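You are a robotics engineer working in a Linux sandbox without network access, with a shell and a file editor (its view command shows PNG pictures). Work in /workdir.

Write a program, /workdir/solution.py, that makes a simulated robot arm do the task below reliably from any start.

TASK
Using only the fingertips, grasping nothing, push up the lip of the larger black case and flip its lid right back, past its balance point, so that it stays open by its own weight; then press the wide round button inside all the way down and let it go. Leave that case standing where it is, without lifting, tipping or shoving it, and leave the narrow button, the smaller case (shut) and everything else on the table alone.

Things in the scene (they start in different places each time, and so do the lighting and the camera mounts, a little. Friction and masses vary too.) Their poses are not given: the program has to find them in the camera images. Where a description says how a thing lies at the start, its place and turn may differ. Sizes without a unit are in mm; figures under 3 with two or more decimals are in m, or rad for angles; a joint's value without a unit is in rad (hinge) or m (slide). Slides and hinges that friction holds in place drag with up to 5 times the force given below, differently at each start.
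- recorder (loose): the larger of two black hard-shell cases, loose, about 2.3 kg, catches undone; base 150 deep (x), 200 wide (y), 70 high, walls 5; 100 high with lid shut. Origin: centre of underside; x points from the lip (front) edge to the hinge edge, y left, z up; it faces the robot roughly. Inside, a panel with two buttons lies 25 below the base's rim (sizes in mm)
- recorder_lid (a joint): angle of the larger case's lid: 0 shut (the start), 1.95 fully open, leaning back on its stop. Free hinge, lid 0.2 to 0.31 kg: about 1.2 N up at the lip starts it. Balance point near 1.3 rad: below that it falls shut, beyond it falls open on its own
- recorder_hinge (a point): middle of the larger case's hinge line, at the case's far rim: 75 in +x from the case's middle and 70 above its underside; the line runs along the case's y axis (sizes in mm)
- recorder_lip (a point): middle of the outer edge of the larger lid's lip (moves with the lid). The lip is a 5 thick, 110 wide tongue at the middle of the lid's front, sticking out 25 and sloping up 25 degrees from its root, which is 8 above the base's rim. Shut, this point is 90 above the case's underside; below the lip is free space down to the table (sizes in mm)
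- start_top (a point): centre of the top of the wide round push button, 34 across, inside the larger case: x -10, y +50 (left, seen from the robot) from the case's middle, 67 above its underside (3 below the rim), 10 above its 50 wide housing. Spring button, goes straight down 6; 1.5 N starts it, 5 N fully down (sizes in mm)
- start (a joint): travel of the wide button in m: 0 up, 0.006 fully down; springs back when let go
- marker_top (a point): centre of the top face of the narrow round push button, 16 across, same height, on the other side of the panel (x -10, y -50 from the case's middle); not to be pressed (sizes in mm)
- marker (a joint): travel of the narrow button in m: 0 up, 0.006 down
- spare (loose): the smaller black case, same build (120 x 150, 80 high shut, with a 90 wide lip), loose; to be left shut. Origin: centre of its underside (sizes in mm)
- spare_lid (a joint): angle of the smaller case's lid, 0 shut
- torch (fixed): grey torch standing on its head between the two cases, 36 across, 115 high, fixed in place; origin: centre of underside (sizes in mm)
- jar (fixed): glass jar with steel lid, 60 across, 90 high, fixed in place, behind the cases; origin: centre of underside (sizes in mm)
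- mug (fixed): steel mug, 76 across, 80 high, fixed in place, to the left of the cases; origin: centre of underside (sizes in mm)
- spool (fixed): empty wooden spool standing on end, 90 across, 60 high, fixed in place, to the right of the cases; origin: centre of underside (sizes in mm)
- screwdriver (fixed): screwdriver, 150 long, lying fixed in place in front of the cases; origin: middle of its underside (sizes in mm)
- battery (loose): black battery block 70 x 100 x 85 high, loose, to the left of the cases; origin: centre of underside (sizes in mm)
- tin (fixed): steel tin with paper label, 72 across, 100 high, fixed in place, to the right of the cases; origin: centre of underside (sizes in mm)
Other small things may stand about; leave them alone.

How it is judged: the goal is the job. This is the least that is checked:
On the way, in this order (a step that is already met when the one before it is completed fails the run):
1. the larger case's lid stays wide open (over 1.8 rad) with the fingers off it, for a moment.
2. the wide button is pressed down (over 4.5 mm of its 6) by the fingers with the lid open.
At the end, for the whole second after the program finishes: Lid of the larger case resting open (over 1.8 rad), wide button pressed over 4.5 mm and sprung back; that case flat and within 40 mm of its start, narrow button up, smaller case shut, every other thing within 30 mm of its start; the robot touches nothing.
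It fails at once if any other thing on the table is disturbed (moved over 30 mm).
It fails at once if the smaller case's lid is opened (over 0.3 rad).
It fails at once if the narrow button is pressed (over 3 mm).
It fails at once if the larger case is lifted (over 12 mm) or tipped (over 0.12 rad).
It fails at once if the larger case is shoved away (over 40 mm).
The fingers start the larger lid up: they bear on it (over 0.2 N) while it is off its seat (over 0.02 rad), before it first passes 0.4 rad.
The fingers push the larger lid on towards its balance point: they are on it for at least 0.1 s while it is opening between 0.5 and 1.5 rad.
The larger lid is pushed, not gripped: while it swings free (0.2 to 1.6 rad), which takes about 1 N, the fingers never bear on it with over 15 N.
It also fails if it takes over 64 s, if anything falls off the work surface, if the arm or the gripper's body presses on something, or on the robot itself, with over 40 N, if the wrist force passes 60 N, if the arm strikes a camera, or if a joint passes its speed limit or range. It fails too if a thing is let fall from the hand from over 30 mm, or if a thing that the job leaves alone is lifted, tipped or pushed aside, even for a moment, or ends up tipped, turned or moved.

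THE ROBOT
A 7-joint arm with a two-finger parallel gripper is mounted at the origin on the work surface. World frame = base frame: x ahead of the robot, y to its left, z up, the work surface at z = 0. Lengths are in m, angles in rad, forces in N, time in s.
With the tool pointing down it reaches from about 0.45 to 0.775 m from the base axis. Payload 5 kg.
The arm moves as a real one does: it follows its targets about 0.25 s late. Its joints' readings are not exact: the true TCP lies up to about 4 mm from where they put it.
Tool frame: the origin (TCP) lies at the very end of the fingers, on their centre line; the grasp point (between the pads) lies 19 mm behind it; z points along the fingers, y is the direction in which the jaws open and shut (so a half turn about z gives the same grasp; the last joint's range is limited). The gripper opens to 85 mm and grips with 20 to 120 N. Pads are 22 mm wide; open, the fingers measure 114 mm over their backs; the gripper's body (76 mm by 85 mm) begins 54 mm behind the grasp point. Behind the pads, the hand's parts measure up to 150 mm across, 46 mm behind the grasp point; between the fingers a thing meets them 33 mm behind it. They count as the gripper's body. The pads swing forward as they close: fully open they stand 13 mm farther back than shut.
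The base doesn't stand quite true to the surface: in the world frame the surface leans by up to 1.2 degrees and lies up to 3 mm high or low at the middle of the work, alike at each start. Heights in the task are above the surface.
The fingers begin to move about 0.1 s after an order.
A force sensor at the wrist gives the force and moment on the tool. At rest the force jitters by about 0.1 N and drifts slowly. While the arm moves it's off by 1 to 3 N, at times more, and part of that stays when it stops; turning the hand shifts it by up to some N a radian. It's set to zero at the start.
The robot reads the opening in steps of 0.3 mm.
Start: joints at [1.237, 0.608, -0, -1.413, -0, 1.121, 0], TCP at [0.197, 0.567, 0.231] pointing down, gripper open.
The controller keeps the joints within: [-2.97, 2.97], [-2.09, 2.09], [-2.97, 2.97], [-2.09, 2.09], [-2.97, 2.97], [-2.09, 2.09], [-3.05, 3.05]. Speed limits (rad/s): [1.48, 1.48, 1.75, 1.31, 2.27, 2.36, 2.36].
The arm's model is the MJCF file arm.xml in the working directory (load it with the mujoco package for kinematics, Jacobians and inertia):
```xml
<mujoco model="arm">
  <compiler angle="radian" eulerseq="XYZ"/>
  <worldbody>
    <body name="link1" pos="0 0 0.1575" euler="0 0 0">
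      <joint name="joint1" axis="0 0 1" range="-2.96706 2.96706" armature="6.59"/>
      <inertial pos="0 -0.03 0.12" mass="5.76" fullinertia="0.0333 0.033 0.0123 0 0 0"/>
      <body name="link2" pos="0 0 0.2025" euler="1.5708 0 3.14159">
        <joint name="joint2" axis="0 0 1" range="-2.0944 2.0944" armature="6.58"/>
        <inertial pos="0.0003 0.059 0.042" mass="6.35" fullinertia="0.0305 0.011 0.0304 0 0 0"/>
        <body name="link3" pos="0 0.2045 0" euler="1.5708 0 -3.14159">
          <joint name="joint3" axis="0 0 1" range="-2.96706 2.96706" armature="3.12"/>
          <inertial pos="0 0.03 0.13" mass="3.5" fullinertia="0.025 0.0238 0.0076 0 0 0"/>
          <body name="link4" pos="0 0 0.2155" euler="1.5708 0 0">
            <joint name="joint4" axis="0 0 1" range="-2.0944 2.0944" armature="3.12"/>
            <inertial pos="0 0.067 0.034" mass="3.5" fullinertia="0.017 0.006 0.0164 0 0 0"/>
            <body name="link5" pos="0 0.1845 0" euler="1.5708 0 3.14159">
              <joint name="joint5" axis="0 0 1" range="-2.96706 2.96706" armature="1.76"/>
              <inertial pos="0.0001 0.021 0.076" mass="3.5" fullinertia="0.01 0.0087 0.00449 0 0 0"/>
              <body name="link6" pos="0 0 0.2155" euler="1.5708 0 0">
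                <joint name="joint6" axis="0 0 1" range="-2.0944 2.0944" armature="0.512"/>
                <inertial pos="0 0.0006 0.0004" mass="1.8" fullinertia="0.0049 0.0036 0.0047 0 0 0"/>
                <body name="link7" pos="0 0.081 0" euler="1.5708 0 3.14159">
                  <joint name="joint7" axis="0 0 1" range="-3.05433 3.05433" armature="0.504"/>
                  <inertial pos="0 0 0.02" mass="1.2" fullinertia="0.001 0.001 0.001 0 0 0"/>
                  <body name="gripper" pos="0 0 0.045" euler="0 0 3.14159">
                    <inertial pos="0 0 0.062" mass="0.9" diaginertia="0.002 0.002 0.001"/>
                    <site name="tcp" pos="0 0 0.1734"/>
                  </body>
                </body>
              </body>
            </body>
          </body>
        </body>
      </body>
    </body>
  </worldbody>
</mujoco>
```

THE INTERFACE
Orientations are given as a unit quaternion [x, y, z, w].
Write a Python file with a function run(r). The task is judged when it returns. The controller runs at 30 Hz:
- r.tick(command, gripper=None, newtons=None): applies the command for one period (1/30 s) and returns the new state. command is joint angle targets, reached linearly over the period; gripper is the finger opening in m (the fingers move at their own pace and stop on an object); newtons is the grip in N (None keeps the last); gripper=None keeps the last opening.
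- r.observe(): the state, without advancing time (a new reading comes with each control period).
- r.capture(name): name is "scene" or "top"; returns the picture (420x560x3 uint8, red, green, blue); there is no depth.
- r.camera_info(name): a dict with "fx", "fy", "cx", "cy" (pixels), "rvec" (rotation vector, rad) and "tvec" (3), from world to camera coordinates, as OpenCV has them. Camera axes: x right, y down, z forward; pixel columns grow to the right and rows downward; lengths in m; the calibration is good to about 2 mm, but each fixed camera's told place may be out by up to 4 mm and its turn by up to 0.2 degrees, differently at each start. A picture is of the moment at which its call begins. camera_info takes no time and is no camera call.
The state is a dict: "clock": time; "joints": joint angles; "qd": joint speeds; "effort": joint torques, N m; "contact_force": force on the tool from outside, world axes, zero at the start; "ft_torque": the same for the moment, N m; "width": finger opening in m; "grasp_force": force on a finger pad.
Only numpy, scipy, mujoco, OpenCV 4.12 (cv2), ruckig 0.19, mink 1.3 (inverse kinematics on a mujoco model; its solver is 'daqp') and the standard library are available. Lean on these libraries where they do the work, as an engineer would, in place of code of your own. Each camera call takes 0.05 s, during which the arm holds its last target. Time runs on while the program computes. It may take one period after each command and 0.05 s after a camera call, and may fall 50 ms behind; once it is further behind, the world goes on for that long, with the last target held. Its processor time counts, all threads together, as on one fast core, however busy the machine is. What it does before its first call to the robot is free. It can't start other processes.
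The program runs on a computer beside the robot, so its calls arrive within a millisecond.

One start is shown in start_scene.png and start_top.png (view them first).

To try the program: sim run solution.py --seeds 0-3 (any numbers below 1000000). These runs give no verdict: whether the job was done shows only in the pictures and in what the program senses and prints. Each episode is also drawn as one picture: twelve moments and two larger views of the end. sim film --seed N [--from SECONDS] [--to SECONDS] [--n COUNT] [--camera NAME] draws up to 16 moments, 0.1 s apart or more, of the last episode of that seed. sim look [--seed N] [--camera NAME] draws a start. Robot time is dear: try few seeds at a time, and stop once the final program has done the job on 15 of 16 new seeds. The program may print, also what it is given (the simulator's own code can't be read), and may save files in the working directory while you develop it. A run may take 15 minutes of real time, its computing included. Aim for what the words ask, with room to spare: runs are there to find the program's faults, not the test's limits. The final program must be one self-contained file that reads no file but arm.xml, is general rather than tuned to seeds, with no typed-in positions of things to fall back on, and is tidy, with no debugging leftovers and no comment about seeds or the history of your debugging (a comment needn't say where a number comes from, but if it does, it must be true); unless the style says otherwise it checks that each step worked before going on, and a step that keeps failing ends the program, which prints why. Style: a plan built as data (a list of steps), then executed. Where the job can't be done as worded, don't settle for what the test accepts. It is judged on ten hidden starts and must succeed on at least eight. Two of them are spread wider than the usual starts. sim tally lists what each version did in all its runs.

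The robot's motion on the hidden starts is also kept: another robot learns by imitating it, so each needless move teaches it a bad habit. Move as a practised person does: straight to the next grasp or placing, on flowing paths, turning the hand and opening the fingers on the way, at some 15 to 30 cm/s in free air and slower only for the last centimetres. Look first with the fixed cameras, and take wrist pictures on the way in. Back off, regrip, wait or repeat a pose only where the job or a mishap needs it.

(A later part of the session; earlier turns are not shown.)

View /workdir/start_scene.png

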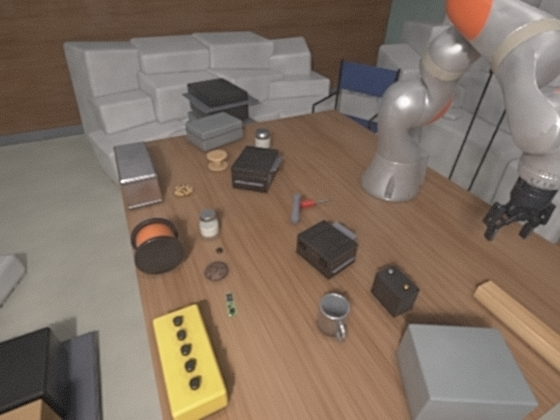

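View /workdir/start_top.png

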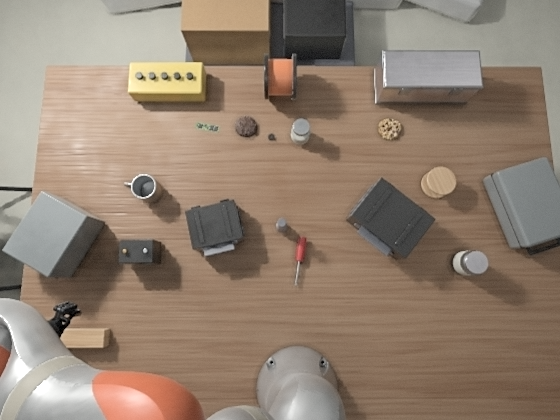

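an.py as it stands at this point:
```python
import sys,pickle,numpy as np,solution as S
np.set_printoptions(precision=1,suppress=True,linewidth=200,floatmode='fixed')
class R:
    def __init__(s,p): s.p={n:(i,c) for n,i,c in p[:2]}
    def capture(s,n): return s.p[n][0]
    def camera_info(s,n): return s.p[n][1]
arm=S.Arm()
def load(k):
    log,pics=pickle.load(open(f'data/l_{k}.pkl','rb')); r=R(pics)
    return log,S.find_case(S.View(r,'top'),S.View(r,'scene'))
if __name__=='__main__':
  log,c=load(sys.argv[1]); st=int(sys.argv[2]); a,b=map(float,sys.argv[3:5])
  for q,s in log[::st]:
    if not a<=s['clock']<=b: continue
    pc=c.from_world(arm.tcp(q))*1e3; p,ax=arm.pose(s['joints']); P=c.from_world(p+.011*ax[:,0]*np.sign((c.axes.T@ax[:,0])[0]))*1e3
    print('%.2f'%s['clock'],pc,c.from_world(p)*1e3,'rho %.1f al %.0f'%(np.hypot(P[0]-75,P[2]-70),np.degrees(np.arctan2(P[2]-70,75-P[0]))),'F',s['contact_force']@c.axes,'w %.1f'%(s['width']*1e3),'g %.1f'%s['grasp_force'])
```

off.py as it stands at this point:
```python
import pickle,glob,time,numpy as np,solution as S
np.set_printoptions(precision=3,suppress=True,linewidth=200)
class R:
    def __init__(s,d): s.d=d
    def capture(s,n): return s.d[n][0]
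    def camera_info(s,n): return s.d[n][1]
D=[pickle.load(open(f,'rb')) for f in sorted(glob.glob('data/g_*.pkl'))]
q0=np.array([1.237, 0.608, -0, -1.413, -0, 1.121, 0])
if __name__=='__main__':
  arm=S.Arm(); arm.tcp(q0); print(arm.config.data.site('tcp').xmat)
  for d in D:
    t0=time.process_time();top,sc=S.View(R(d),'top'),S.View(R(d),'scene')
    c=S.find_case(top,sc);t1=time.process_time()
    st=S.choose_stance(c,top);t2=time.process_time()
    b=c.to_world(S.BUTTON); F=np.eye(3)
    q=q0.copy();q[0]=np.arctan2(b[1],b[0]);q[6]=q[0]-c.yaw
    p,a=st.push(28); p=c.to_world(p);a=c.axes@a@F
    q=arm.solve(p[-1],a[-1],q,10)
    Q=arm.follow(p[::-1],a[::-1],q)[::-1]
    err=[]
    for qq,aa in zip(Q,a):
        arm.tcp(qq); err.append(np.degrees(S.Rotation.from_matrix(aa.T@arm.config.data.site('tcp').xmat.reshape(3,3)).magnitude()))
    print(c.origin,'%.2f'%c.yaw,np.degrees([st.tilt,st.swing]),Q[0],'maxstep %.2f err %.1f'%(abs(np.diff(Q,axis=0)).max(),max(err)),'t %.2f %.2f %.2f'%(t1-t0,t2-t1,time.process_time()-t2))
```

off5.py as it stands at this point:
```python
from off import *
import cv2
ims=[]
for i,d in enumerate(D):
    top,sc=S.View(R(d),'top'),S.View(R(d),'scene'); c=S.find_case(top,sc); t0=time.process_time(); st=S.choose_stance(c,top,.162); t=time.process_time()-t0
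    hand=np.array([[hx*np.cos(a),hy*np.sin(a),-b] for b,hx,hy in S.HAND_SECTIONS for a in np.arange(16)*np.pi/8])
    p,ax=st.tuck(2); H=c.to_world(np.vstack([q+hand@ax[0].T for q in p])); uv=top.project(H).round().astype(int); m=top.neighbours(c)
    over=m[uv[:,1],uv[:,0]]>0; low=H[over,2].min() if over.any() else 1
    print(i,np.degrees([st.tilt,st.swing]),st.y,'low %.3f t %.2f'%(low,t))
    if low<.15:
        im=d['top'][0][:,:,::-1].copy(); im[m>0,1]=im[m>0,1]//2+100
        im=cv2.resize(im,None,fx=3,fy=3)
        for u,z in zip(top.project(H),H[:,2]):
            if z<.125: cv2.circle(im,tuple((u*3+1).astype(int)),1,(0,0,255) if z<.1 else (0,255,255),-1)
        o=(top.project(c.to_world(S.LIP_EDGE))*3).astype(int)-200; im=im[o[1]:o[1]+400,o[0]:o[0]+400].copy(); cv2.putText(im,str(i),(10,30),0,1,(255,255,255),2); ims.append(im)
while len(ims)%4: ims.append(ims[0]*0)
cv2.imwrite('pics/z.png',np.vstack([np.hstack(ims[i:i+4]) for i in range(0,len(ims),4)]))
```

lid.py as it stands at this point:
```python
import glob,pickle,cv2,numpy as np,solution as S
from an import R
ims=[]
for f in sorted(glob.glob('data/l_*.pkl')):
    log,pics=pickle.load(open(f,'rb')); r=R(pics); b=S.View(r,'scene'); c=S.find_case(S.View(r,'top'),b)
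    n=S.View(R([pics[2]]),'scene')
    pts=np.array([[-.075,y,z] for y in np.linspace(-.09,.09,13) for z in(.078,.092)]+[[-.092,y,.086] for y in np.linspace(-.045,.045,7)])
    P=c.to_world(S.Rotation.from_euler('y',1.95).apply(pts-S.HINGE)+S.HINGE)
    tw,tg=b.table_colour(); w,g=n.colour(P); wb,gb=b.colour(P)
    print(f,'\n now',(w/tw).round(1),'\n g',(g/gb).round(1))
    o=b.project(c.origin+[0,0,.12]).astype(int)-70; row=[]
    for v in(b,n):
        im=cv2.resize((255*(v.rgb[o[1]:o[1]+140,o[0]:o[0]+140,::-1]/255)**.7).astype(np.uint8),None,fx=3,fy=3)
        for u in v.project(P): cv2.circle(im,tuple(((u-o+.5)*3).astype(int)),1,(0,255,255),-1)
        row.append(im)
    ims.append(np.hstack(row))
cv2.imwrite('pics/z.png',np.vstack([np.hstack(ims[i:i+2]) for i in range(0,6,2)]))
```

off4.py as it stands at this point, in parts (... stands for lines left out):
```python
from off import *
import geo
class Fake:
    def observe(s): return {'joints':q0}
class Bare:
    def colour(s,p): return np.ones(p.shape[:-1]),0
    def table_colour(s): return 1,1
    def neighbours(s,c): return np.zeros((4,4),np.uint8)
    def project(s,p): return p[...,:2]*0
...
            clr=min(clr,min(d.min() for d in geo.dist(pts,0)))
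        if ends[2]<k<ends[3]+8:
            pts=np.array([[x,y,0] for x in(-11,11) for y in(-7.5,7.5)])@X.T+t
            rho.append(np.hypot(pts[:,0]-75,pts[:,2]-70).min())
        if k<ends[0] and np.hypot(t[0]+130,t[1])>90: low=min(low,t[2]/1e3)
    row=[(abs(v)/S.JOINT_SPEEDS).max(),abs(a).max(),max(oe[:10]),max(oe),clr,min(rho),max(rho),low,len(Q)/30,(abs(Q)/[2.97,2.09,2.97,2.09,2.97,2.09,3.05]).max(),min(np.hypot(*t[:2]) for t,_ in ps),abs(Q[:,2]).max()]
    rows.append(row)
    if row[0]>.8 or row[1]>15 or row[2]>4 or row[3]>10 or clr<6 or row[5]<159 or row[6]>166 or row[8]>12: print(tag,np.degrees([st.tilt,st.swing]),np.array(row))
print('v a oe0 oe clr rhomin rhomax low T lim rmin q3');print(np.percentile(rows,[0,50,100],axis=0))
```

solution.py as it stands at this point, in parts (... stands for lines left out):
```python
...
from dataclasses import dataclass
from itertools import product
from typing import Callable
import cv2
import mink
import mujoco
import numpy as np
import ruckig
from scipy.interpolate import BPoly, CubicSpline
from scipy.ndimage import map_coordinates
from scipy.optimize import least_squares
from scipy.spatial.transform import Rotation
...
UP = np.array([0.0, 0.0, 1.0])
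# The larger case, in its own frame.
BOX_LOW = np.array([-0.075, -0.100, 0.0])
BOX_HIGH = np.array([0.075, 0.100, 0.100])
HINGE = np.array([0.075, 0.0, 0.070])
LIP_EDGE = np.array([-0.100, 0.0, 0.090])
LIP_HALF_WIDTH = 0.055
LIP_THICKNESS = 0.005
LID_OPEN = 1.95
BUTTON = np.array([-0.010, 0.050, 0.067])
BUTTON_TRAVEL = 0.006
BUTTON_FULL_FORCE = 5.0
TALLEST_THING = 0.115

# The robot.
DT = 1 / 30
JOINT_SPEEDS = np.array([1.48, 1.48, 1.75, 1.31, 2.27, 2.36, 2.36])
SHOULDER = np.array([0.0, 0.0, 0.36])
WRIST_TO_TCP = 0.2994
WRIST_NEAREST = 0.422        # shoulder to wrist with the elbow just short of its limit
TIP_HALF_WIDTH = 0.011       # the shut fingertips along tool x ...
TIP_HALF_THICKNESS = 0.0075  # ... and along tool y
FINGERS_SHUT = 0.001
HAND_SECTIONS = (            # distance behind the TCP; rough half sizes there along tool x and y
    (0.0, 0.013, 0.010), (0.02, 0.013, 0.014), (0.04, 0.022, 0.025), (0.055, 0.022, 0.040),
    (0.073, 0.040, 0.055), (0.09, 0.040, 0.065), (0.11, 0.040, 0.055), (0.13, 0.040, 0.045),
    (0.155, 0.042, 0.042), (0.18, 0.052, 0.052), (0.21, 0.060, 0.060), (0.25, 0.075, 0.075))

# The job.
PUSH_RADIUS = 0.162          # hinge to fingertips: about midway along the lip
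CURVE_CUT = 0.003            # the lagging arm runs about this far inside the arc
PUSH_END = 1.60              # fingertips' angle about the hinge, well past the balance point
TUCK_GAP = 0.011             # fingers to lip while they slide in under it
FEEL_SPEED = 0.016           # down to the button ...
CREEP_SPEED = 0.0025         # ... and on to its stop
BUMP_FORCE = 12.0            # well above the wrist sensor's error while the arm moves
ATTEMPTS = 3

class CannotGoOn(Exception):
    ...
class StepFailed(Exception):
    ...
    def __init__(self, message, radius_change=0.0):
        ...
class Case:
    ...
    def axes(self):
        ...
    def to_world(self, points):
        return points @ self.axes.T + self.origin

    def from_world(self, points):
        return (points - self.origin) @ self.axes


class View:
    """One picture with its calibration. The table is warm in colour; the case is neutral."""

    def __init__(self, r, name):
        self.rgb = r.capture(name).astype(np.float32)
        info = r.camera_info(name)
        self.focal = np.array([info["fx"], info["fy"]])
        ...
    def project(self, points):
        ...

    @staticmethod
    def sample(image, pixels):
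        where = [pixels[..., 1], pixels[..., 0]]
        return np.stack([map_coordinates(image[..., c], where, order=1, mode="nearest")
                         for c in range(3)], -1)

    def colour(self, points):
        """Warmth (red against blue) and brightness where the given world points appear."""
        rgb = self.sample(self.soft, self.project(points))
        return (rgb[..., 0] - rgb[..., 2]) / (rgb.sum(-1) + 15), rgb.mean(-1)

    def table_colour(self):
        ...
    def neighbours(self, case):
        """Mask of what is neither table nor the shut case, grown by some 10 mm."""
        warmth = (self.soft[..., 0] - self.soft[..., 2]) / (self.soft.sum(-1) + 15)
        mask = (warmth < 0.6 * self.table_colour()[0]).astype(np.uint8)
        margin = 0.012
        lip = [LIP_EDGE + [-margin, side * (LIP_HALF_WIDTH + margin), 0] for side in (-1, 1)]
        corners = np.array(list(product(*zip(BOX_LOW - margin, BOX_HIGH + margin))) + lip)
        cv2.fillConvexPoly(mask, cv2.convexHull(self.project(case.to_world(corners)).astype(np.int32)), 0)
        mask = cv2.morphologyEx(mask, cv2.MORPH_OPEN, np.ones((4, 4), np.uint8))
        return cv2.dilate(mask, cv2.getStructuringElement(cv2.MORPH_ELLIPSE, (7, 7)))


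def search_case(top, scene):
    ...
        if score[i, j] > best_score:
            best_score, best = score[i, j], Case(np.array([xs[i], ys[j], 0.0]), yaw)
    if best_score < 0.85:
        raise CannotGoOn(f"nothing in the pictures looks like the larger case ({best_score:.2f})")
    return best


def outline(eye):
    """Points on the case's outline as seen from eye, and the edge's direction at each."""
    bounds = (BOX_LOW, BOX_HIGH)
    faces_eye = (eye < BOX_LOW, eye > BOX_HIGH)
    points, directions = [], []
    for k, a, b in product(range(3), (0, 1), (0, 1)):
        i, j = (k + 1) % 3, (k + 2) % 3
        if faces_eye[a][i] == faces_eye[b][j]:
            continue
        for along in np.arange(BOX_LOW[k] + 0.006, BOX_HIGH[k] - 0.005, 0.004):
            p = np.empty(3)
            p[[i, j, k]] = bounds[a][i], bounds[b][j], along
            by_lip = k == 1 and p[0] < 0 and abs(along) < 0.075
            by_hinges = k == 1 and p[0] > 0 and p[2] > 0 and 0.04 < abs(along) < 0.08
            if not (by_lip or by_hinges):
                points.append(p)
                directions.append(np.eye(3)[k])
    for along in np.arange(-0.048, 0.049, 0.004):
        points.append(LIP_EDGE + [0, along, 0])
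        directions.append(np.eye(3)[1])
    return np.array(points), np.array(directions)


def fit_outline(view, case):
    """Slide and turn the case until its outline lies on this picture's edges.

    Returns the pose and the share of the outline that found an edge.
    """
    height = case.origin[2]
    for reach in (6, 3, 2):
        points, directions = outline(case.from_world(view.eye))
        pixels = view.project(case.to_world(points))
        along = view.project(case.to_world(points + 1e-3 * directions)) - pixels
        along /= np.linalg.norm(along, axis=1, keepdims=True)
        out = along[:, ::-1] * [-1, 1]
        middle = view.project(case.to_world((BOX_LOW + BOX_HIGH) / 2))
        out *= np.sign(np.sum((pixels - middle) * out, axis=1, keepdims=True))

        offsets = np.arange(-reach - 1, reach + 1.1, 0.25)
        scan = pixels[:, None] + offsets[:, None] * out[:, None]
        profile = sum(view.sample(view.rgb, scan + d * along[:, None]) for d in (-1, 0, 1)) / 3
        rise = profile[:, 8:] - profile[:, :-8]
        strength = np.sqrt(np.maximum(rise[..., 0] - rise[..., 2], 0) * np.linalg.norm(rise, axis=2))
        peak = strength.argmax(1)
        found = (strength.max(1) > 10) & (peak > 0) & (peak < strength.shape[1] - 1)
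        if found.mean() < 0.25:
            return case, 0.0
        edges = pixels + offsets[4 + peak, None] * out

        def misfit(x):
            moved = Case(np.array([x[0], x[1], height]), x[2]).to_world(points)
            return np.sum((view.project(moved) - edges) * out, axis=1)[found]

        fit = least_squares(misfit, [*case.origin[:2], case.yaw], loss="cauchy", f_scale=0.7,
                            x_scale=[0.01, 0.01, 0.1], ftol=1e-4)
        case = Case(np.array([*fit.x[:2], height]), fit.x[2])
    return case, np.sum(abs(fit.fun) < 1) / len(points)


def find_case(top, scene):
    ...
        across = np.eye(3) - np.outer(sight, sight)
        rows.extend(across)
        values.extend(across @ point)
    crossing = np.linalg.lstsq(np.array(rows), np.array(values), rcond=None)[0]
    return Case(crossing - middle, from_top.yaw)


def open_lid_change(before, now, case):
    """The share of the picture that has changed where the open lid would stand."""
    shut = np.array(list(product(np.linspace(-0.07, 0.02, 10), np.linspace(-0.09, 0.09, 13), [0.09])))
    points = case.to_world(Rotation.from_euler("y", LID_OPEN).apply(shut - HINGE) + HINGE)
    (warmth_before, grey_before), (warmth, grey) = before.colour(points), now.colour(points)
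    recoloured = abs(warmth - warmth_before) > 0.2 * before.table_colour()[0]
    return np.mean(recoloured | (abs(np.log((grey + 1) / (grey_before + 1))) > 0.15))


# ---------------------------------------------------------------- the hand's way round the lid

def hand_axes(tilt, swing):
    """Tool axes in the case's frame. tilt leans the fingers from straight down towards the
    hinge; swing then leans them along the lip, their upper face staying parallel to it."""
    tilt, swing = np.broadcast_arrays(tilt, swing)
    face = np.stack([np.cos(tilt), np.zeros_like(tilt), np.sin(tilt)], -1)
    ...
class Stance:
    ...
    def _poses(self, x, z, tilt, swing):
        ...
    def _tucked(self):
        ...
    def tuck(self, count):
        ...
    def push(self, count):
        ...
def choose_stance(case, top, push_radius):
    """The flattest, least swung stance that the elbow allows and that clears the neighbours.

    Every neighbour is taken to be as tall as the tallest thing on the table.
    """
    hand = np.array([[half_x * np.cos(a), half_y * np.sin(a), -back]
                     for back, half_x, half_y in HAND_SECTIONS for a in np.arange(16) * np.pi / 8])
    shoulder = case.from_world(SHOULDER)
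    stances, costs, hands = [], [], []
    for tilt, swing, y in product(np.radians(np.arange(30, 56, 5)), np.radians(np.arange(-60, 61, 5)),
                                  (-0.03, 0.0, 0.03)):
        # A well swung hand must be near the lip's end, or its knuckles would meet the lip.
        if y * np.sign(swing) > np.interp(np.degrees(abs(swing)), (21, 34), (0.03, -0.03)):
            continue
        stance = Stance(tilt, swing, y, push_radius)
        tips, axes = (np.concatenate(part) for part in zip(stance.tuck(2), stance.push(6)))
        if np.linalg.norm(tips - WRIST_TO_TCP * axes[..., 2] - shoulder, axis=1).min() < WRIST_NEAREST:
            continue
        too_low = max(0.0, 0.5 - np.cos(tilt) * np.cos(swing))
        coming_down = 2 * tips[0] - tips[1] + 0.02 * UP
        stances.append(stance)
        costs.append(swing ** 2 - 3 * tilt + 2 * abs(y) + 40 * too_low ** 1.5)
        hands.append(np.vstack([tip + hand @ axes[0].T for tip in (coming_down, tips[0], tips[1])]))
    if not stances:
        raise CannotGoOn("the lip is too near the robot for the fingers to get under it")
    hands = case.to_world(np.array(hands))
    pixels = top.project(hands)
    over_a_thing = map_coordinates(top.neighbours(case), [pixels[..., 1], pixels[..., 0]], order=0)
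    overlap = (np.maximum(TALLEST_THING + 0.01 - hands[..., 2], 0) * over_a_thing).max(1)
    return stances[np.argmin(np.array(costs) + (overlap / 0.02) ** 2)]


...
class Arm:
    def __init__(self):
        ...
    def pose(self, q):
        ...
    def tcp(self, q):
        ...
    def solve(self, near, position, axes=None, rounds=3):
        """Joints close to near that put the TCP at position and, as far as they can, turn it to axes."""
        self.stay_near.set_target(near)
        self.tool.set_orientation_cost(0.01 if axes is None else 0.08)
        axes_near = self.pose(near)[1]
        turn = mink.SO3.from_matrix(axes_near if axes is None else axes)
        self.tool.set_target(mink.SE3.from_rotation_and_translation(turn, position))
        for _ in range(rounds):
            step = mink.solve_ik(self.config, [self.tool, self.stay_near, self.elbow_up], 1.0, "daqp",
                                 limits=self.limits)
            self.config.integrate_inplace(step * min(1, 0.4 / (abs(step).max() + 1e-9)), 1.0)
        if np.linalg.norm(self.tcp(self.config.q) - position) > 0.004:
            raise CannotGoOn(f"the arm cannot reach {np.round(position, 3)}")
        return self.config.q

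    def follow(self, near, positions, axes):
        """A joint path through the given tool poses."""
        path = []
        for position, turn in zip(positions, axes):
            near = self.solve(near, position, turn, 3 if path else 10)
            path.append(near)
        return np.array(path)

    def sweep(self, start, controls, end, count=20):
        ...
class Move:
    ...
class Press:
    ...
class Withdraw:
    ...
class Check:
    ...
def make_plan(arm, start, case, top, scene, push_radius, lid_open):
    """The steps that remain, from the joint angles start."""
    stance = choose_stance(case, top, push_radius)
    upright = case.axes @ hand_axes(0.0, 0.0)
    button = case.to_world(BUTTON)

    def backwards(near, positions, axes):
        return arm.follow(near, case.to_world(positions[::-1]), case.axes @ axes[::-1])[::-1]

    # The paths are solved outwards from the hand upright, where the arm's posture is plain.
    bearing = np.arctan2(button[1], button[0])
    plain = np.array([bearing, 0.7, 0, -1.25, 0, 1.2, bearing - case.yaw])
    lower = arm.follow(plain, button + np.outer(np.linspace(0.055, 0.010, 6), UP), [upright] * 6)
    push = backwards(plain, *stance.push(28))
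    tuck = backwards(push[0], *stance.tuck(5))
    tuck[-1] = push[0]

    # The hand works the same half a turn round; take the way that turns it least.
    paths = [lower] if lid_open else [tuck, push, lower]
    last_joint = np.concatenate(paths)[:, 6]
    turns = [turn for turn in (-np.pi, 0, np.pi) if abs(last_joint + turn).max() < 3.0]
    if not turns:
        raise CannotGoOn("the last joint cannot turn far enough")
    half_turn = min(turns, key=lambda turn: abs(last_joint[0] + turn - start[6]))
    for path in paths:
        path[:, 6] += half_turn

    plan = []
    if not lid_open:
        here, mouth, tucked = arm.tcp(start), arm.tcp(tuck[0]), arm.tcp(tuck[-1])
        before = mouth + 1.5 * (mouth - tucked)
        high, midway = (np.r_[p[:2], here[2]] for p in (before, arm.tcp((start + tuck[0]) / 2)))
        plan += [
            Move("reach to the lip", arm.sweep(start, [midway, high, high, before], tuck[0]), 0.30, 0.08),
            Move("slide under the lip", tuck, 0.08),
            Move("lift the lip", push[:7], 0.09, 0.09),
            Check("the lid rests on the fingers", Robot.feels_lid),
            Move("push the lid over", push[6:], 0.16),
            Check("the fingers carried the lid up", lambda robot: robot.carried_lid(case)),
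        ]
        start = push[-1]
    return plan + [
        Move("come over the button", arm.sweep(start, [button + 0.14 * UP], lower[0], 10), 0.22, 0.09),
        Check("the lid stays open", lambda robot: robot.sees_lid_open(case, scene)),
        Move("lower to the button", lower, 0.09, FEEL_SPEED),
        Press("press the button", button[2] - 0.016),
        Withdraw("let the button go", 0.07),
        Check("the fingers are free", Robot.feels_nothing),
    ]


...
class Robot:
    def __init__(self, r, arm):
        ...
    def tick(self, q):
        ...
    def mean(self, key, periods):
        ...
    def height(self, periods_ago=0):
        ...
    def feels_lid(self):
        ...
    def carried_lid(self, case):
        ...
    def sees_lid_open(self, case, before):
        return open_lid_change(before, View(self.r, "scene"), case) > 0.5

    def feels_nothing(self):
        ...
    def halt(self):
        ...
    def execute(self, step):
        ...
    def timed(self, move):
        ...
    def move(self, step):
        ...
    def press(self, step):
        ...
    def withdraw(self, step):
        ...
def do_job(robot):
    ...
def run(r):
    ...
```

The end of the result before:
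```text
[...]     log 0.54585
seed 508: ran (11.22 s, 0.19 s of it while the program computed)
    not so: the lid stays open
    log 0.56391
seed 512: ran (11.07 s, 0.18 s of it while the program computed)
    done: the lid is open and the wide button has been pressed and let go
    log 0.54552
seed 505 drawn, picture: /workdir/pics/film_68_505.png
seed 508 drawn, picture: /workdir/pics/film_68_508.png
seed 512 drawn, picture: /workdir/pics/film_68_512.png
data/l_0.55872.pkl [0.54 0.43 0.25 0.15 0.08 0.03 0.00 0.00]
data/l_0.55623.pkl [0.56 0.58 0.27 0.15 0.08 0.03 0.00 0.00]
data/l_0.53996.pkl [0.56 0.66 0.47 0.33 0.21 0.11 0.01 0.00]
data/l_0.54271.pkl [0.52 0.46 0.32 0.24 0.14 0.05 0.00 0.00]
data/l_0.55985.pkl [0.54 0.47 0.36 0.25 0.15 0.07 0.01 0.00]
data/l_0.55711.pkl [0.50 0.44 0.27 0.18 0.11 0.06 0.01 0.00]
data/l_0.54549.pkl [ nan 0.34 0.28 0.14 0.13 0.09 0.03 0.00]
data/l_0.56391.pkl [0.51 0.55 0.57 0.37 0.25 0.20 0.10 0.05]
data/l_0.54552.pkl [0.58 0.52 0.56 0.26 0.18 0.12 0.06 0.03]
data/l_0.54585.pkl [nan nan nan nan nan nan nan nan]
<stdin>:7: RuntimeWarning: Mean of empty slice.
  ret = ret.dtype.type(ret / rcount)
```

```bash
cd /workdir; python - <<'E'
s=open('solution.py').read()
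i=s.index('def open_lid_change');j=s.index("# ---------------------------------------------------------------- the hand's way")
s=s[:i]+'''def lid_angle(before, now, case):
    """The angle at which the lid's outline best meets edges that are new in the picture.

    Returns 0 if there is no such angle: the lid is shut, as it was before.
    """
    low = np.r_[BOX_LOW[:2], HINGE[2]]
    angles = np.arange(0.6, LID_OPEN + 0.06, 0.025)
    scores = []
    for angle in angles:
        turn = Rotation.from_euler("y", angle)
        points, directions = box_outline(low, BOX_HIGH, turn.inv().apply(case.from_world(now.eye) - HINGE) + HINGE)
        telling = points[:, 0] < 0.02       # near the hinge the outline hardly moves
        points = case.to_world(turn.apply(points[telling] - HINGE) + HINGE)
        pixels, _, across = now.trace(points, turn.apply(directions[telling]) @ case.axes.T)
        contrast_before, contrast = (view.contrast(pixels, across) for view in (before, now))
        scores.append(np.mean(np.minimum(contrast, 25) - np.minimum(contrast_before, 25)))
    return angles, np.array(scores)


'''+s[j:]
i=s.index('def outline');j=s.index('def fit_outline')
s=s[:i]+'''def box_outline(low, high, eye):
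    """Points on a box's outline as seen from eye, and the edge's direction at each."""
    bounds = (low, high)
    faces_eye = (eye < low, eye > high)
    points, directions = [], []
    for k, a, b in product(range(3), (0, 1), (0, 1)):
        i, j = (k + 1) % 3, (k + 2) % 3
        if faces_eye[a][i] != faces_eye[b][j]:
            along = np.arange(low[k] + 0.006, high[k] - 0.005, 0.004)
            edge = np.empty((len(along), 3))
            edge[:, i], edge[:, j], edge[:, k] = bounds[a][i], bounds[b][j], along
            points.append(edge)
            directions.append(np.tile(np.eye(3)[k], (len(along), 1)))
    return np.vstack(points), np.vstack(directions)


def case_outline(eye):
    """The shut case's outline: the box, less where lip and hinges stick out, and the lip's edge."""
    points, directions = box_outline(BOX_LOW, BOX_HIGH, eye)
    x, y, z = points.T
    by_lip = (x < 0) & (abs(y) < 0.075)
    by_hinges = (x > 0) & (z > 0) & (abs(y) > 0.04) & (abs(y) < 0.08)
    plain = ~(by_lip | by_hinges)
    sideways = np.tile([0.0, 1.0, 0.0], (25, 1))
    lip = LIP_EDGE + np.linspace(-0.048, 0.048, 25)[:, None] * sideways
    return np.vstack([points[plain], lip]), np.vstack([directions[plain], sideways])


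'''+s[j:]
s=s.replace('''outline(case.from_world(view.eye))
        pixels = view.project(case.to_world(points))
        along = view.project(case.to_world(points + 1e-3 * directions)) - pixels
        along /= np.linalg.norm(along, axis=1, keepdims=True)
        out = along[:, ::-1] * [-1, 1]
''','''case_outline(case.from_world(view.eye))
        pixels, along, out = view.trace(case.to_world(points), directions @ case.axes.T)
''')
s=s.replace('''    def colour(self''','''    def trace(self, points, directions):
        """Pixels of points on an edge, with unit steps along and across the edge in the picture."""
        pixels = self.project(points)
        along = self.project(points + 1e-3 * directions) - pixels
        along /= np.linalg.norm(along, axis=1, keepdims=True)
        return pixels, along, along[:, ::-1] * [-1, 1]

    def contrast(self, pixels, across):
        return np.linalg.norm(self.sample(self.soft, pixels + across) - self.sample(self.soft, pixels - across), axis=1)

    def colour(self''')
open('solution.py','w').write(s)
E
cat > lid.py <<'E'
import glob,os,pickle,cv2,time,numpy as np,solution as S
from an import R
np.set_printoptions(precision=0,linewidth=250,floatmode='maxprec')
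ims=[]
for f in sorted(glob.glob('data/l_*.pkl'),key=os.path.getmtime):
    log,pics=pickle.load(open(f,'rb')); r=R(pics); b=S.View(r,'scene'); c=S.find_case(S.View(r,'top'),b); cs=S.fit_outline(b,c)[0]
    for p in pics[2:]:
        n=S.View(R([p]),'scene'); t=time.process_time(); a,s=S.lid_angle(b,n,cs); t=time.process_time()-t
        print(f[7:-4],'%.3f %.1f t%.3f'%(a[s.argmax()],s.max(),t),s[::2].round().astype(int))
        o=b.project(c.origin+[0,0,.12]).astype(int)-70
        im=cv2.resize((255*(n.rgb[o[1]:o[1]+140,o[0]:o[0]+140,::-1]/255)**.7).astype(np.uint8),None,fx=3,fy=3)
        pts=np.array([[x,y,z] for x in(-.075,.075) for y in(-.1,.1) for z in(.07,.1)])
        for u in n.project(cs.to_world(S.Rotation.from_euler('y',a[s.argmax()]).apply(pts-S.HINGE)+S.HINGE)): cv2.circle(im,tuple(((u-o+.5)*3).astype(int)),2,(0,255,255),-1)
        ims.append(im)
ims=ims[-12:]
while len(ims)%4: ims.append(ims[0]*0)
cv2.imwrite('pics/z.png',np.vstack([np.hstack(ims[i:i+4]) for i in range(0,len(ims),4)]))
E
python lid.py
```

View /workdir/pics/z.png

```text
0.55872 1.175 11.9 t0.080 [-2  4  7  8  9  8  8  8  7  7  8 10 11  7  3  3  4  3  3  4  7  5  5 10  8  5  5 10  9]
0.55623 1.975 13.8 t0.095 [ 1  3  3  3  2  2  1  1  1  1  0  2  2  2  2  2  3  2  3  2  2  4  4  3  4  4  6 11 13]
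0.53996 1.950 15.6 t0.095 [ 3  3  3  3  4  5  4  3  2  3  4  5  5  5  3  2  2  1  1  3  4  5  4  4  6  3  5 16 13]
0.54271 1.025 12.6 t0.097 [-1  0  3  6  7 10 11 11 13 11 11  9  6  1 -1 -1 -1  0 -1  1  2  2 -1 -1  1 -3 -4  3  2]
0.55985 1.975 17.7 t0.096 [ 0  0  1  1  1  1  2  2  3  4  5  5  4  4  3  0 -1  0 -3 -3  4  5 10  9  6  8 11 17 18]
0.55711 1.975 13.6 t0.084 [ 4  4  4  4  4  4  4  4  4  4  3  3  2 -1  0 -2  2  6  8  8 10 10  9  8  8  7  8 13 13]
0.54549 1.975 15.6 t0.083 [-1 -2 -2 -1  0  2  3  4  6  7  7  9  6  4  1  1  1  2  2  3  3  3  4  3  1  2  8 16 15]
0.56391 1.400 9.9 t0.083 [-3 -4 -4 -2  0  2  2  2  2  3  4  4  3  3  4  7 10  9  9  6  3  3  0 -2 -1 -3 -5 -4 -2]
0.56391 1.400 9.7 t0.085 [ 0  0  0  0  1  2  2  2  1  1  2  1  2  2  4  7 10  9  9  6  2  3  0 -2 -1 -3 -5 -5 -1]
0.54552 1.525 19.3 t0.086 [ 1  1  2  2  3  4  3  1  3  3  4  7  6  5  5  4  4  9 18 18  9  5  2  2  4  2  0  0 -4]
0.54585 1.475 10.3 t0.084 [ 0  0  1  2  3  4  4  4  3  1  0  0  3  5  4  4  6 10  9  7  4 -1  2 -3 -4 -6 -4 -3 -2]
```

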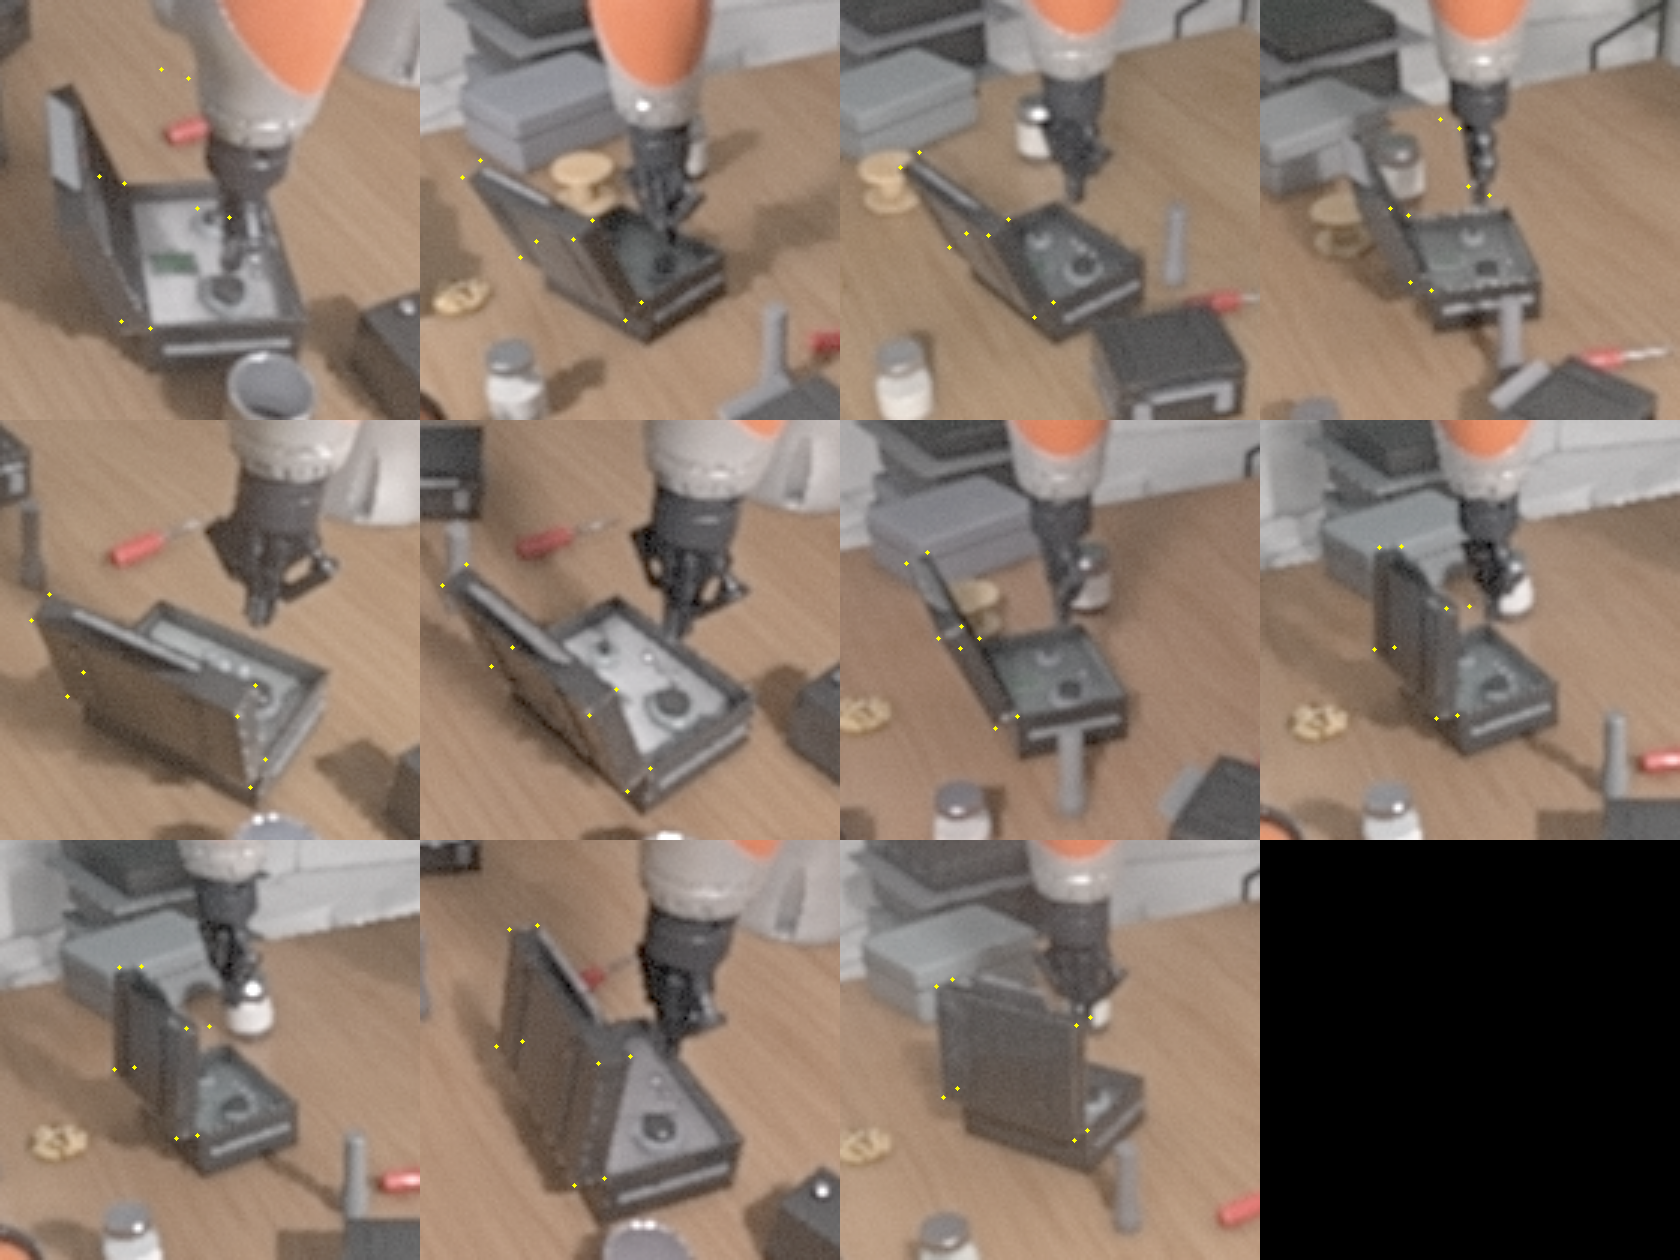

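```bash
cd /workdir; cat > lid2.py <<'E'
import glob,os,pickle,cv2,time,numpy as np,solution as S
from an import R
from itertools import product
np.set_printoptions(precision=2,linewidth=250,floatmode='fixed',suppress=True)
def cover(before,now,case,angle):
    shut=np.array(list(product(np.linspace(-0.068,-0.01,8),np.linspace(-0.092,0.092,24),(0.078,0.092))))
    P=case.to_world(S.Rotation.from_euler('y',angle).apply(shut-S.HINGE)+S.HINGE)
    (wb,gb),(w,g)=before.colour(P),now.colour(P); tw,tg=before.table_colour()
    warm=wb>0.7*tw; light=~warm&(gb>0.9*tg)
    hid=np.where(warm,w<0.85*wb,g<0.8*gb)
    k=warm|light
    return hid[k].mean() if k.any() else np.nan,k.sum()
for f in sorted(glob.glob('data/l_*.pkl'),key=os.path.getmtime):
    log,pics=pickle.load(open(f,'rb')); r=R(pics); b=S.View(r,'scene'); c=S.find_case(S.View(r,'top'),b); cs=S.fit_outline(b,c)[0]
    for p in pics[2:]:
        n=S.View(R([p]),'scene'); o=np.array([cover(b,n,cs,a) for a in np.arange(1.45,2.3,.1)])
        print(f[7:-4],o[:,0],o[5,1])
print(np.arange(1.45,2.3,.1))
from off import D,R as R2
print([int(cover(v:=S.View(R2(d),'scene'),v,S.fit_outline(v,S.find_case(S.View(R2(d),'top'),v))[0],1.95)[1]) for d in D])
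E
python lid2.py
```

```text
0.55872 [0.00 0.13 0.34 0.62 0.83 0.99 1.00 0.91 0.67] 384.0
0.55623 [0.16 0.28 0.46 0.72 0.95 1.00 1.00 0.93 0.78] 216.0
0.53996 [0.05 0.17 0.35 0.70 0.97 1.00 0.92 0.74 0.37] 242.0
0.54271 [0.73 0.96 0.94 0.97 1.00 0.95 0.91 0.76 0.49] 304.0
0.55985 [0.12 0.25 0.42 0.68 0.94 0.71 0.26 0.00 0.01] 85.0
0.55711 [0.01 0.08 0.23 0.54 0.89 0.96 0.48 0.13 0.01] 138.0
0.54549 [0.01 0.05 0.17 0.38 0.79 0.93 0.93 0.72 0.36] 368.0
0.56391 [1.00 1.00 0.99 0.89 0.61 0.30 0.16 0.00 0.00] 297.0
0.56391 [1.00 1.00 0.99 0.89 0.57 0.29 0.16 0.01 0.02] 297.0
0.54552 [0.97 0.89 0.68 0.32 0.16 0.14 0.06 0.07 0.00] 350.0
0.54585 [1.00 1.00 0.99 0.97 0.94 0.85 0.71 0.62 0.56] 157.0
[1.45 1.55 1.65 1.75 1.85 1.95 2.05 2.15 2.25]
[216, 384, 306, 141, 384, 368, 367, 313, 237, 85, 358, 304, 129, 364, 384, 384, 361, 333, 322, 356, 384, 252, 170, 173, 345, 145, 244, 162, 254, 321, 371, 384, 190, 109, 370, 384, 322, 146, 382, 127]
```

```bash
cd /workdir; cat > lid2.py <<'E'
import glob,os,pickle,cv2,time,numpy as np,solution as S
from an import R
from itertools import product
np.set_printoptions(precision=2,linewidth=250,floatmode='fixed',suppress=True)
def hull(v,case,a):
    c=np.array(list(product((-.075,.075),(-.1,.1),(.07,.1))))
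    p=v.project(case.to_world(S.Rotation.from_euler('y',a).apply(c-S.HINGE)+S.HINGE))
    return cv2.fillConvexPoly(np.zeros((420,560),np.uint8),cv2.convexHull((p*16).astype(np.int32)),1,shift=4)>0
def cover(before,now,case,a1=1.9,a0=1.7):
    m=hull(now,case,a1)&~(hull(now,case,a0)|hull(now,case,1.5)|hull(now,case,1.3))
    f=lambda v:((v.soft[m][:,0]-v.soft[m][:,2])/(v.soft[m].sum(1)+15),v.soft[m].mean(1))
    (wb,gb),(w,g)=f(before),f(now); tw,tg=before.table_colour()
    warm=wb>0.7*tw; light=~warm&(gb>0.9*tg); k=warm|light
    hid=np.where(warm,w<0.85*wb,g<0.8*gb)
    return m.sum(),warm.sum(),light.sum(),hid[k].mean(),*np.percentile((w/wb)[warm],[10,50,90]),*np.percentile((g/gb)[k],[10,50,90])
for f in sorted(glob.glob('data/l_*.pkl'),key=os.path.getmtime):
    log,pics=pickle.load(open(f,'rb')); r=R(pics); b=S.View(r,'scene'); c=S.find_case(S.View(r,'top'),b); cs=S.fit_outline(b,c)[0]
    for p in pics[2:]:
        n=S.View(R([p]),'scene'); print(f[7:-4],np.array(cover(b,n,cs)),'%.2f'%cover(b,n,c)[3])
from off import D,R as R2
print([int(sum(cover(v:=S.View(R2(d),'scene'),v,S.fit_outline(v,S.find_case(S.View(R2(d),'top'),v))[0])[1:3])) for d in D])
E
python lid2.py
```

```text
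0.55872 [728.00 728.00   0.00   0.95  -0.05   0.23   0.68   0.48   0.85   1.18] 0.96
0.55623 [162.00 135.00   0.00   0.99   0.09   0.46   0.72   0.53   0.62   0.98] 0.97
0.53996 [146.00 132.00   0.00   0.86   0.14   0.63   0.87   0.51   0.66   0.91] 0.94
0.54271 [301.00 199.00  51.00   0.90   0.05   0.32   0.49   0.53   0.77   1.05] 0.90
0.55985 [189.00 148.00   0.00   0.46   0.30   0.94   1.23   0.58   0.66   0.84] 0.46
0.55711 [216.00 125.00  84.00   0.56   0.38   0.99   1.23   0.39   0.60   0.94] 0.52
0.54549 [185.00  91.00  65.00   0.81   0.06   0.19   0.78   0.47   0.66   0.91] 0.81
0.56391 [146.00 104.00   0.00   0.01   0.95   0.99   1.03   0.90   0.95   1.05] 0.01
0.56391 [146.00 104.00   0.00   0.03   0.93   1.00   1.03   0.92   0.97   1.12] 0.02
0.54552 [220.00 220.00   0.00   0.01   0.97   1.00   1.04   0.59   0.81   0.89] 0.00
0.54585 [135.00  91.00   0.00   0.04   0.89   0.98   1.01   0.74   0.84   0.98] 0.01
[136, 717, 249, 211, 525, 163, 316, 199, 101, 151, 499, 323, 114, 118, 523, 437, 556, 337, 131, 240, 517, 168, 175, 190, 232, 197, 128, 149, 211, 212, 301, 593, 121, 195, 371, 515, 105, 211, 623, 217]
```

```bash
cd /workdir; python - <<'E'
s=open('solution.py').read()
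i=s.index('def lid_angle');j=s.index("# ---------------------------------------------------------------- the hand's way")
s=s[:i]+'''def wide_open_share(before, now, case):
    """How much is now hidden of the background that only a lid right back on its stop hides.

    A shadow darkens the table but leaves its warmth as it was, so it does not count.
    """
    corners = np.array(list(product(*zip(np.r_[BOX_LOW[:2], HINGE[2]], BOX_HIGH)))) - HINGE

    def lid_at(angle):
        return now.silhouette(case.to_world(Rotation.from_euler("y", angle).apply(corners) + HINGE))

    strip = lid_at(1.9) & ~(lid_at(1.7) | lid_at(1.5) | lid_at(1.3))
    (warmth_before, grey_before), (warmth, grey) = (warmth_and_grey(view.soft[strip]) for view in (before, now))
    table_warmth, table_grey = before.table_colour()
    was_table = warmth_before > 0.7 * table_warmth
    telling = was_table | (grey_before > 0.9 * table_grey)
    hidden = np.where(was_table, abs(warmth - warmth_before) > 0.14 * warmth_before, grey < 0.8 * grey_before)
    return np.sum(hidden & telling) / max(telling.sum(), 1)


'''+s[j:]
i=s.index('    def contrast(');j=s.index('    def colour(')
s=s[:i]+'''    def silhouette(self, corners):
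        """Mask of the convex body with the given world corners."""
        hull = cv2.convexHull(np.round(16 * self.project(corners)).astype(np.int32))
        return cv2.fillConvexPoly(np.zeros(self.rgb.shape[:2], np.uint8), hull, 1, shift=4) > 0

'''+s[j:]
s=s.replace('''        """Warmth (red against blue) and brightness where the given world points appear."""
        rgb = self.sample(self.soft, self.project(points))
        return (rgb[..., 0] - rgb[..., 2]) / (rgb.sum(-1) + 15), rgb.mean(-1)
''','''        """Warmth and brightness where the given world points appear."""
        return warmth_and_grey(self.sample(self.soft, self.project(points)))
''')
s=s.replace('''class View:''','''def warmth_and_grey(rgb):
    """Red against blue, whatever the brightness; and the brightness."""
    return (rgb[..., 0] - rgb[..., 2]) / (rgb.sum(-1) + 15), rgb.mean(-1)


class View:''')
i=s.index('        warmth = (self.soft[..., 0]');j=s.index('        return cv2.dilate')
s=s[:i]+'''        margin = 0.012
        lip = [LIP_EDGE + [-margin, side * (LIP_HALF_WIDTH + margin), 0] for side in (-1, 1)]
        corners = np.array(list(product(*zip(BOX_LOW - margin, BOX_HIGH + margin))) + lip)
        neutral = warmth_and_grey(self.soft)[0] < 0.6 * self.table_colour()[0]
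        mask = (neutral & ~self.silhouette(case.to_world(corners))).astype(np.uint8)
        mask = cv2.morphologyEx(mask, cv2.MORPH_OPEN, np.ones((4, 4), np.uint8))
'''+s[j:]
s=s.replace("LID_OPEN = 1.95\n","")
s=s.replace("PUSH_END = 1.60              # fingertips' angle about the hinge, well past the balance point",
"PUSH_END = 1.90              # fingertips' angle about the hinge: the lid is then some 0.1 rad off\n                             # its stop; nearer its balance point a stiff hinge can hold it")
s=s.replace("open_lid_change(before, View(self.r, \"scene\"), case) > 0.5","wide_open_share(before, View(self.r, \"scene\"), case) > 0.3")
s=s.replace("stance.push(28)","stance.push(32)").replace("0.01 if axes is None else 0.08","0.01 if axes is None else 0.035")
s=s.replace('''            Check("the lid rests on the fingers", Robot.feels_lid),''','''            # If an earlier attempt carried the lid up, it may still be standing part open.
            Check("the lid rests on the fingers", lambda robot: robot.feels_lid() or robot.carried_lid(case)),''')
s=s.replace("the lid stays open","the lid lies right back").replace("stance.push(6)","stance.push(7)")
open('solution.py','w').write(s)
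E
python - <<'E'
import glob,os,pickle,numpy as np,solution as S
from an import R
for f in sorted(glob.glob('data/l_*.pkl'),key=os.path.getmtime):
    log,pics=pickle.load(open(f,'rb')); r=R(pics); b=S.View(r,'scene'); c=S.find_case(S.View(r,'top'),b)
    print(f,c.origin.round(3),['%.2f'%S.wide_open_share(b,S.View(R([p]),'scene'),c) for p in pics[2:]])
E
sed -i 's/st.push(28)/st.push(32)/; s/row\[5\]<159 or row\[6\]>166/row[5]<156 or row[6]>168/' off4.py; python off4.py | tail -22; python off5.py | awk '$(NF-2)<0.15'
```

```text
data/l_0.55872.pkl [0.5 0.3 0.0] ['0.97']
data/l_0.55623.pkl [ 0.6 -0.2 -0.0] ['0.99']
data/l_0.53996.pkl [ 0.5 -0.2 -0.0] ['0.96']
data/l_0.54271.pkl [ 0.5 -0.2 -0.0] ['0.89']
data/l_0.55985.pkl [ 0.5  0.3 -0.0] ['0.69']
data/l_0.55711.pkl [0.5 0.3 0.0] ['0.61']
data/l_0.54549.pkl [ 0.6 -0.2 -0.0] ['0.82']
data/l_0.56391.pkl [ 0.6 -0.3 -0.0] ['0.04', '0.05']
data/l_0.54552.pkl [0.5 0.3 0.0] ['0.05']
data/l_0.54585.pkl [ 0.6 -0.2  0.0] ['0.03']
r 0.48 b -0.62 yaw 0.63 rl 0.456 rel 1.46 [55.  0.] [  0.58   24.876   0.169   1.317  10.777 158.618 162.808   0.205   9.633   0.978   0.336   0.028]
r 0.59 b -0.56 yaw 0.05 rl 0.516 rel 0.72 [55. 10.] [  0.596  16.027   0.561   0.795  10.774 158.943 163.062   0.199   9.8     0.992   0.368   0.034]
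r 0.55 b 0.06 yaw -0.25 rl 0.459 rel -0.38 [ 55. -30.] [  0.587  15.811   0.338   0.491  10.83  158.92  163.048   0.201   8.033   0.993   0.42    0.034]
r 0.69 b 0.62 yaw 0.25 rl 0.593 rel -0.43 [ 55. -10.] [  0.8    10.324   1.285   4.729  10.771 158.123 163.456   0.228   8.2     0.993   0.545   0.045]
r 0.52 b -0.22 yaw -0.22 rl 0.417 rel 0.00 [ 35. -55.] [  0.536  19.973   0.172   0.408   5.176 158.712 162.781   0.199   8.5     0.993   0.363   0.039]
r 0.52 b -0.70 yaw 0.51 rl 0.495 rel 1.40 [55.  0.] [  0.575  22.515   0.178   0.925  10.776 158.629 162.8     0.204   9.8     0.97    0.343   0.024]
r 0.55 b -0.63 yaw 0.28 rl 0.495 rel 1.07 [55.  0.] [  0.583  20.177   0.4     0.551  10.768 158.968 162.866   0.201   9.767   0.994   0.348   0.027]
r 0.56 b 0.09 yaw 0.77 rl 0.482 rel 0.81 [55.  5.] [  0.574  19.307   0.538   0.665  10.77  159.032 163.004   0.215   8.967   0.993   0.428   0.032]
r 0.49 b 0.04 yaw 0.68 rl 0.411 rel 0.79 [55. 20.] [  0.576  23.651   0.254   0.556  10.787 158.759 162.995   0.217   8.933   0.992   0.374   0.025]
r 0.57 b -0.74 yaw -0.55 rl 0.475 rel 0.24 [50. 35.] [  0.594  16.373   0.34    0.796  10.728 158.943 163.11    0.205   9.933   0.995   0.33    0.026]
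r 0.53 b 0.16 yaw 0.64 rl 0.448 rel 0.58 [55. 25.] [  0.571  20.317   0.294   0.426  10.794 158.843 162.982   0.218   8.767   0.992   0.402   0.025]
r 0.52 b 0.15 yaw 0.06 rl 0.417 rel -0.11 [ 40. -50.] [  0.536  19.628   0.184   0.394   6.438 158.688 162.809   0.207   8.033   0.993   0.376   0.024]
r 0.58 b 0.12 yaw 0.60 rl 0.489 rel 0.57 [55. 20.] [  0.583  17.218   0.39    0.793  10.793 158.946 163.064   0.216   8.9     0.992   0.429   0.026]
r 0.52 b -0.00 yaw -0.76 rl 0.449 rel -0.91 [ 55. -15.] [  0.503  17.204   0.272   0.687  10.808 158.793 162.934   0.208   7.833   0.968   0.419   0.029]
r 0.59 b 0.44 yaw 0.95 rl 0.509 rel 0.61 [55. 20.] [  0.59   15.79    0.402   0.87   10.789 158.922 163.055   0.215   8.3     0.983   0.453   0.028]
r 0.58 b -0.31 yaw 0.15 rl 0.496 rel 0.55 [55. 20.] [  0.597  16.458   0.413   0.968  10.797 158.912 163.038   0.21    9.5     0.992   0.392   0.026]
r 0.56 b -0.57 yaw 0.05 rl 0.479 rel 0.74 [55. 15.] [  0.585  19.1     0.394   0.508  10.781 159.013 163.043   0.202   9.7     0.994   0.346   0.029]
r 0.56 b -0.37 yaw -0.74 rl 0.464 rel -0.44 [ 55. -30.] [  0.576  15.4     0.296   0.504  10.85  158.859 162.986   0.192   8.533   0.992   0.407   0.048]
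v a oe0 oe clr rhomin rhomax low T lim rmin q3
[[  0.413   3.515   0.106   0.368   4.766 157.253 162.708   0.188   6.6     0.676   0.299   0.01 ]
 [  0.586  14.036   0.34    0.888  10.782 158.686 162.969   0.208   8.8     0.993   0.428   0.029]
 [  0.82   25.506   2.458   9.097  10.85  159.032 163.776   0.228  10.8     0.996   0.6     0.087]]
3 [ 45. -25.] 0.0 low 0.136 t 0.43
6 [55. 25.] -0.03 low 0.147 t 0.37
11 [55.  0.] 0.0 low 0.141 t 0.36
18 [55. 20.] 0.03 low 0.143 t 0.36
39 [45. 45.] -0.03 low 0.117 t 0.33
```

```bash
cd /workdir; python - <<'E'
s=open('solution.py').read()
s=s.replace('''        path = []
        for position, turn in zip(positions, axes):
            near = self.solve(near, position, turn, 3 if path else 10)
''','''        near, path = self.solve(near, positions[0], axes[0], rounds=10), []
        for position, turn in zip(positions, axes):
            near = self.solve(near, position, turn)
''')
open('solution.py','w').write(s)
E
sed -i 's/print(tag,np.degrees/print(tag,abs(a).max(1).argmax(),ends,np.degrees/' off4.py; python off4.py | tail -12
```

```text
r 0.47 b 0.04 yaw -0.08 rl 0.371 rel -0.15 58 [ 81  96 122 184 222 240] [ 30. -50.] [  0.498   7.122   0.153   0.344   4.773 158.749 162.853   0.203   8.033   0.993   0.341   0.024]
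r 0.47 b -0.49 yaw -0.59 rl 0.373 rel -0.12 193 [ 99 114 140 202 240 258] [ 35. -55.] [  0.501   4.389   0.14    0.387   5.2   158.487 162.732   0.198   8.633   0.992   0.32    0.044]
r 0.48 b -0.67 yaw -0.55 rl 0.378 rel 0.16 221 [127 142 168 230 270 288] [30. 50.] [  0.597   3.844   0.151   0.339   4.774 158.749 162.858   0.214   9.633   0.995   0.299   0.046]
r 0.50 b -0.09 yaw -0.12 rl 0.402 rel -0.03 66 [ 89 104 130 193 231 249] [ 35. -55.] [  0.525   4.244   0.161   0.4     5.18  158.633 162.788   0.204   8.333   0.993   0.357   0.031]
r 0.49 b -0.19 yaw -0.08 rl 0.386 rel 0.13 203 [109 124 150 212 252 270] [30. 50.] [  0.589   3.729   0.158   0.342   4.767 158.77  162.854   0.218   9.033   0.993   0.34    0.031]
r 0.47 b -0.50 yaw -0.36 rl 0.367 rel 0.18 215 [121 136 162 224 264 282] [30. 50.] [  0.597   3.995   0.145   0.34    4.774 158.729 162.86    0.215   9.433   0.992   0.306   0.044]
r 0.70 b 0.60 yaw 0.41 rl 0.605 rel -0.23 47 [ 69  85 110 193 236 254] [ 55. -20.] [  0.687  15.134   1.115   5.297  10.734 158.064 163.643   0.228   8.5     0.993   0.549   0.042]
r 0.52 b -0.22 yaw -0.22 rl 0.417 rel 0.00 68 [ 94 109 135 198 236 254] [ 35. -55.] [  0.537   4.172   0.172   0.408   5.176 158.69  162.785   0.199   8.5     0.993   0.363   0.039]
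v a oe0 oe clr rhomin rhomax low T lim rmin q3
[[  0.412   2.542   0.106   0.165   4.767 157.254 162.691   0.188   6.6     0.676   0.299   0.008]
 [  0.587   4.03    0.34    0.484  10.783 158.847 162.971   0.208   8.867   0.993   0.428   0.029]
 [  0.799  15.134   2.458   8.994  10.851 159.096 163.776   0.228  10.967   0.996   0.6     0.087]]
```

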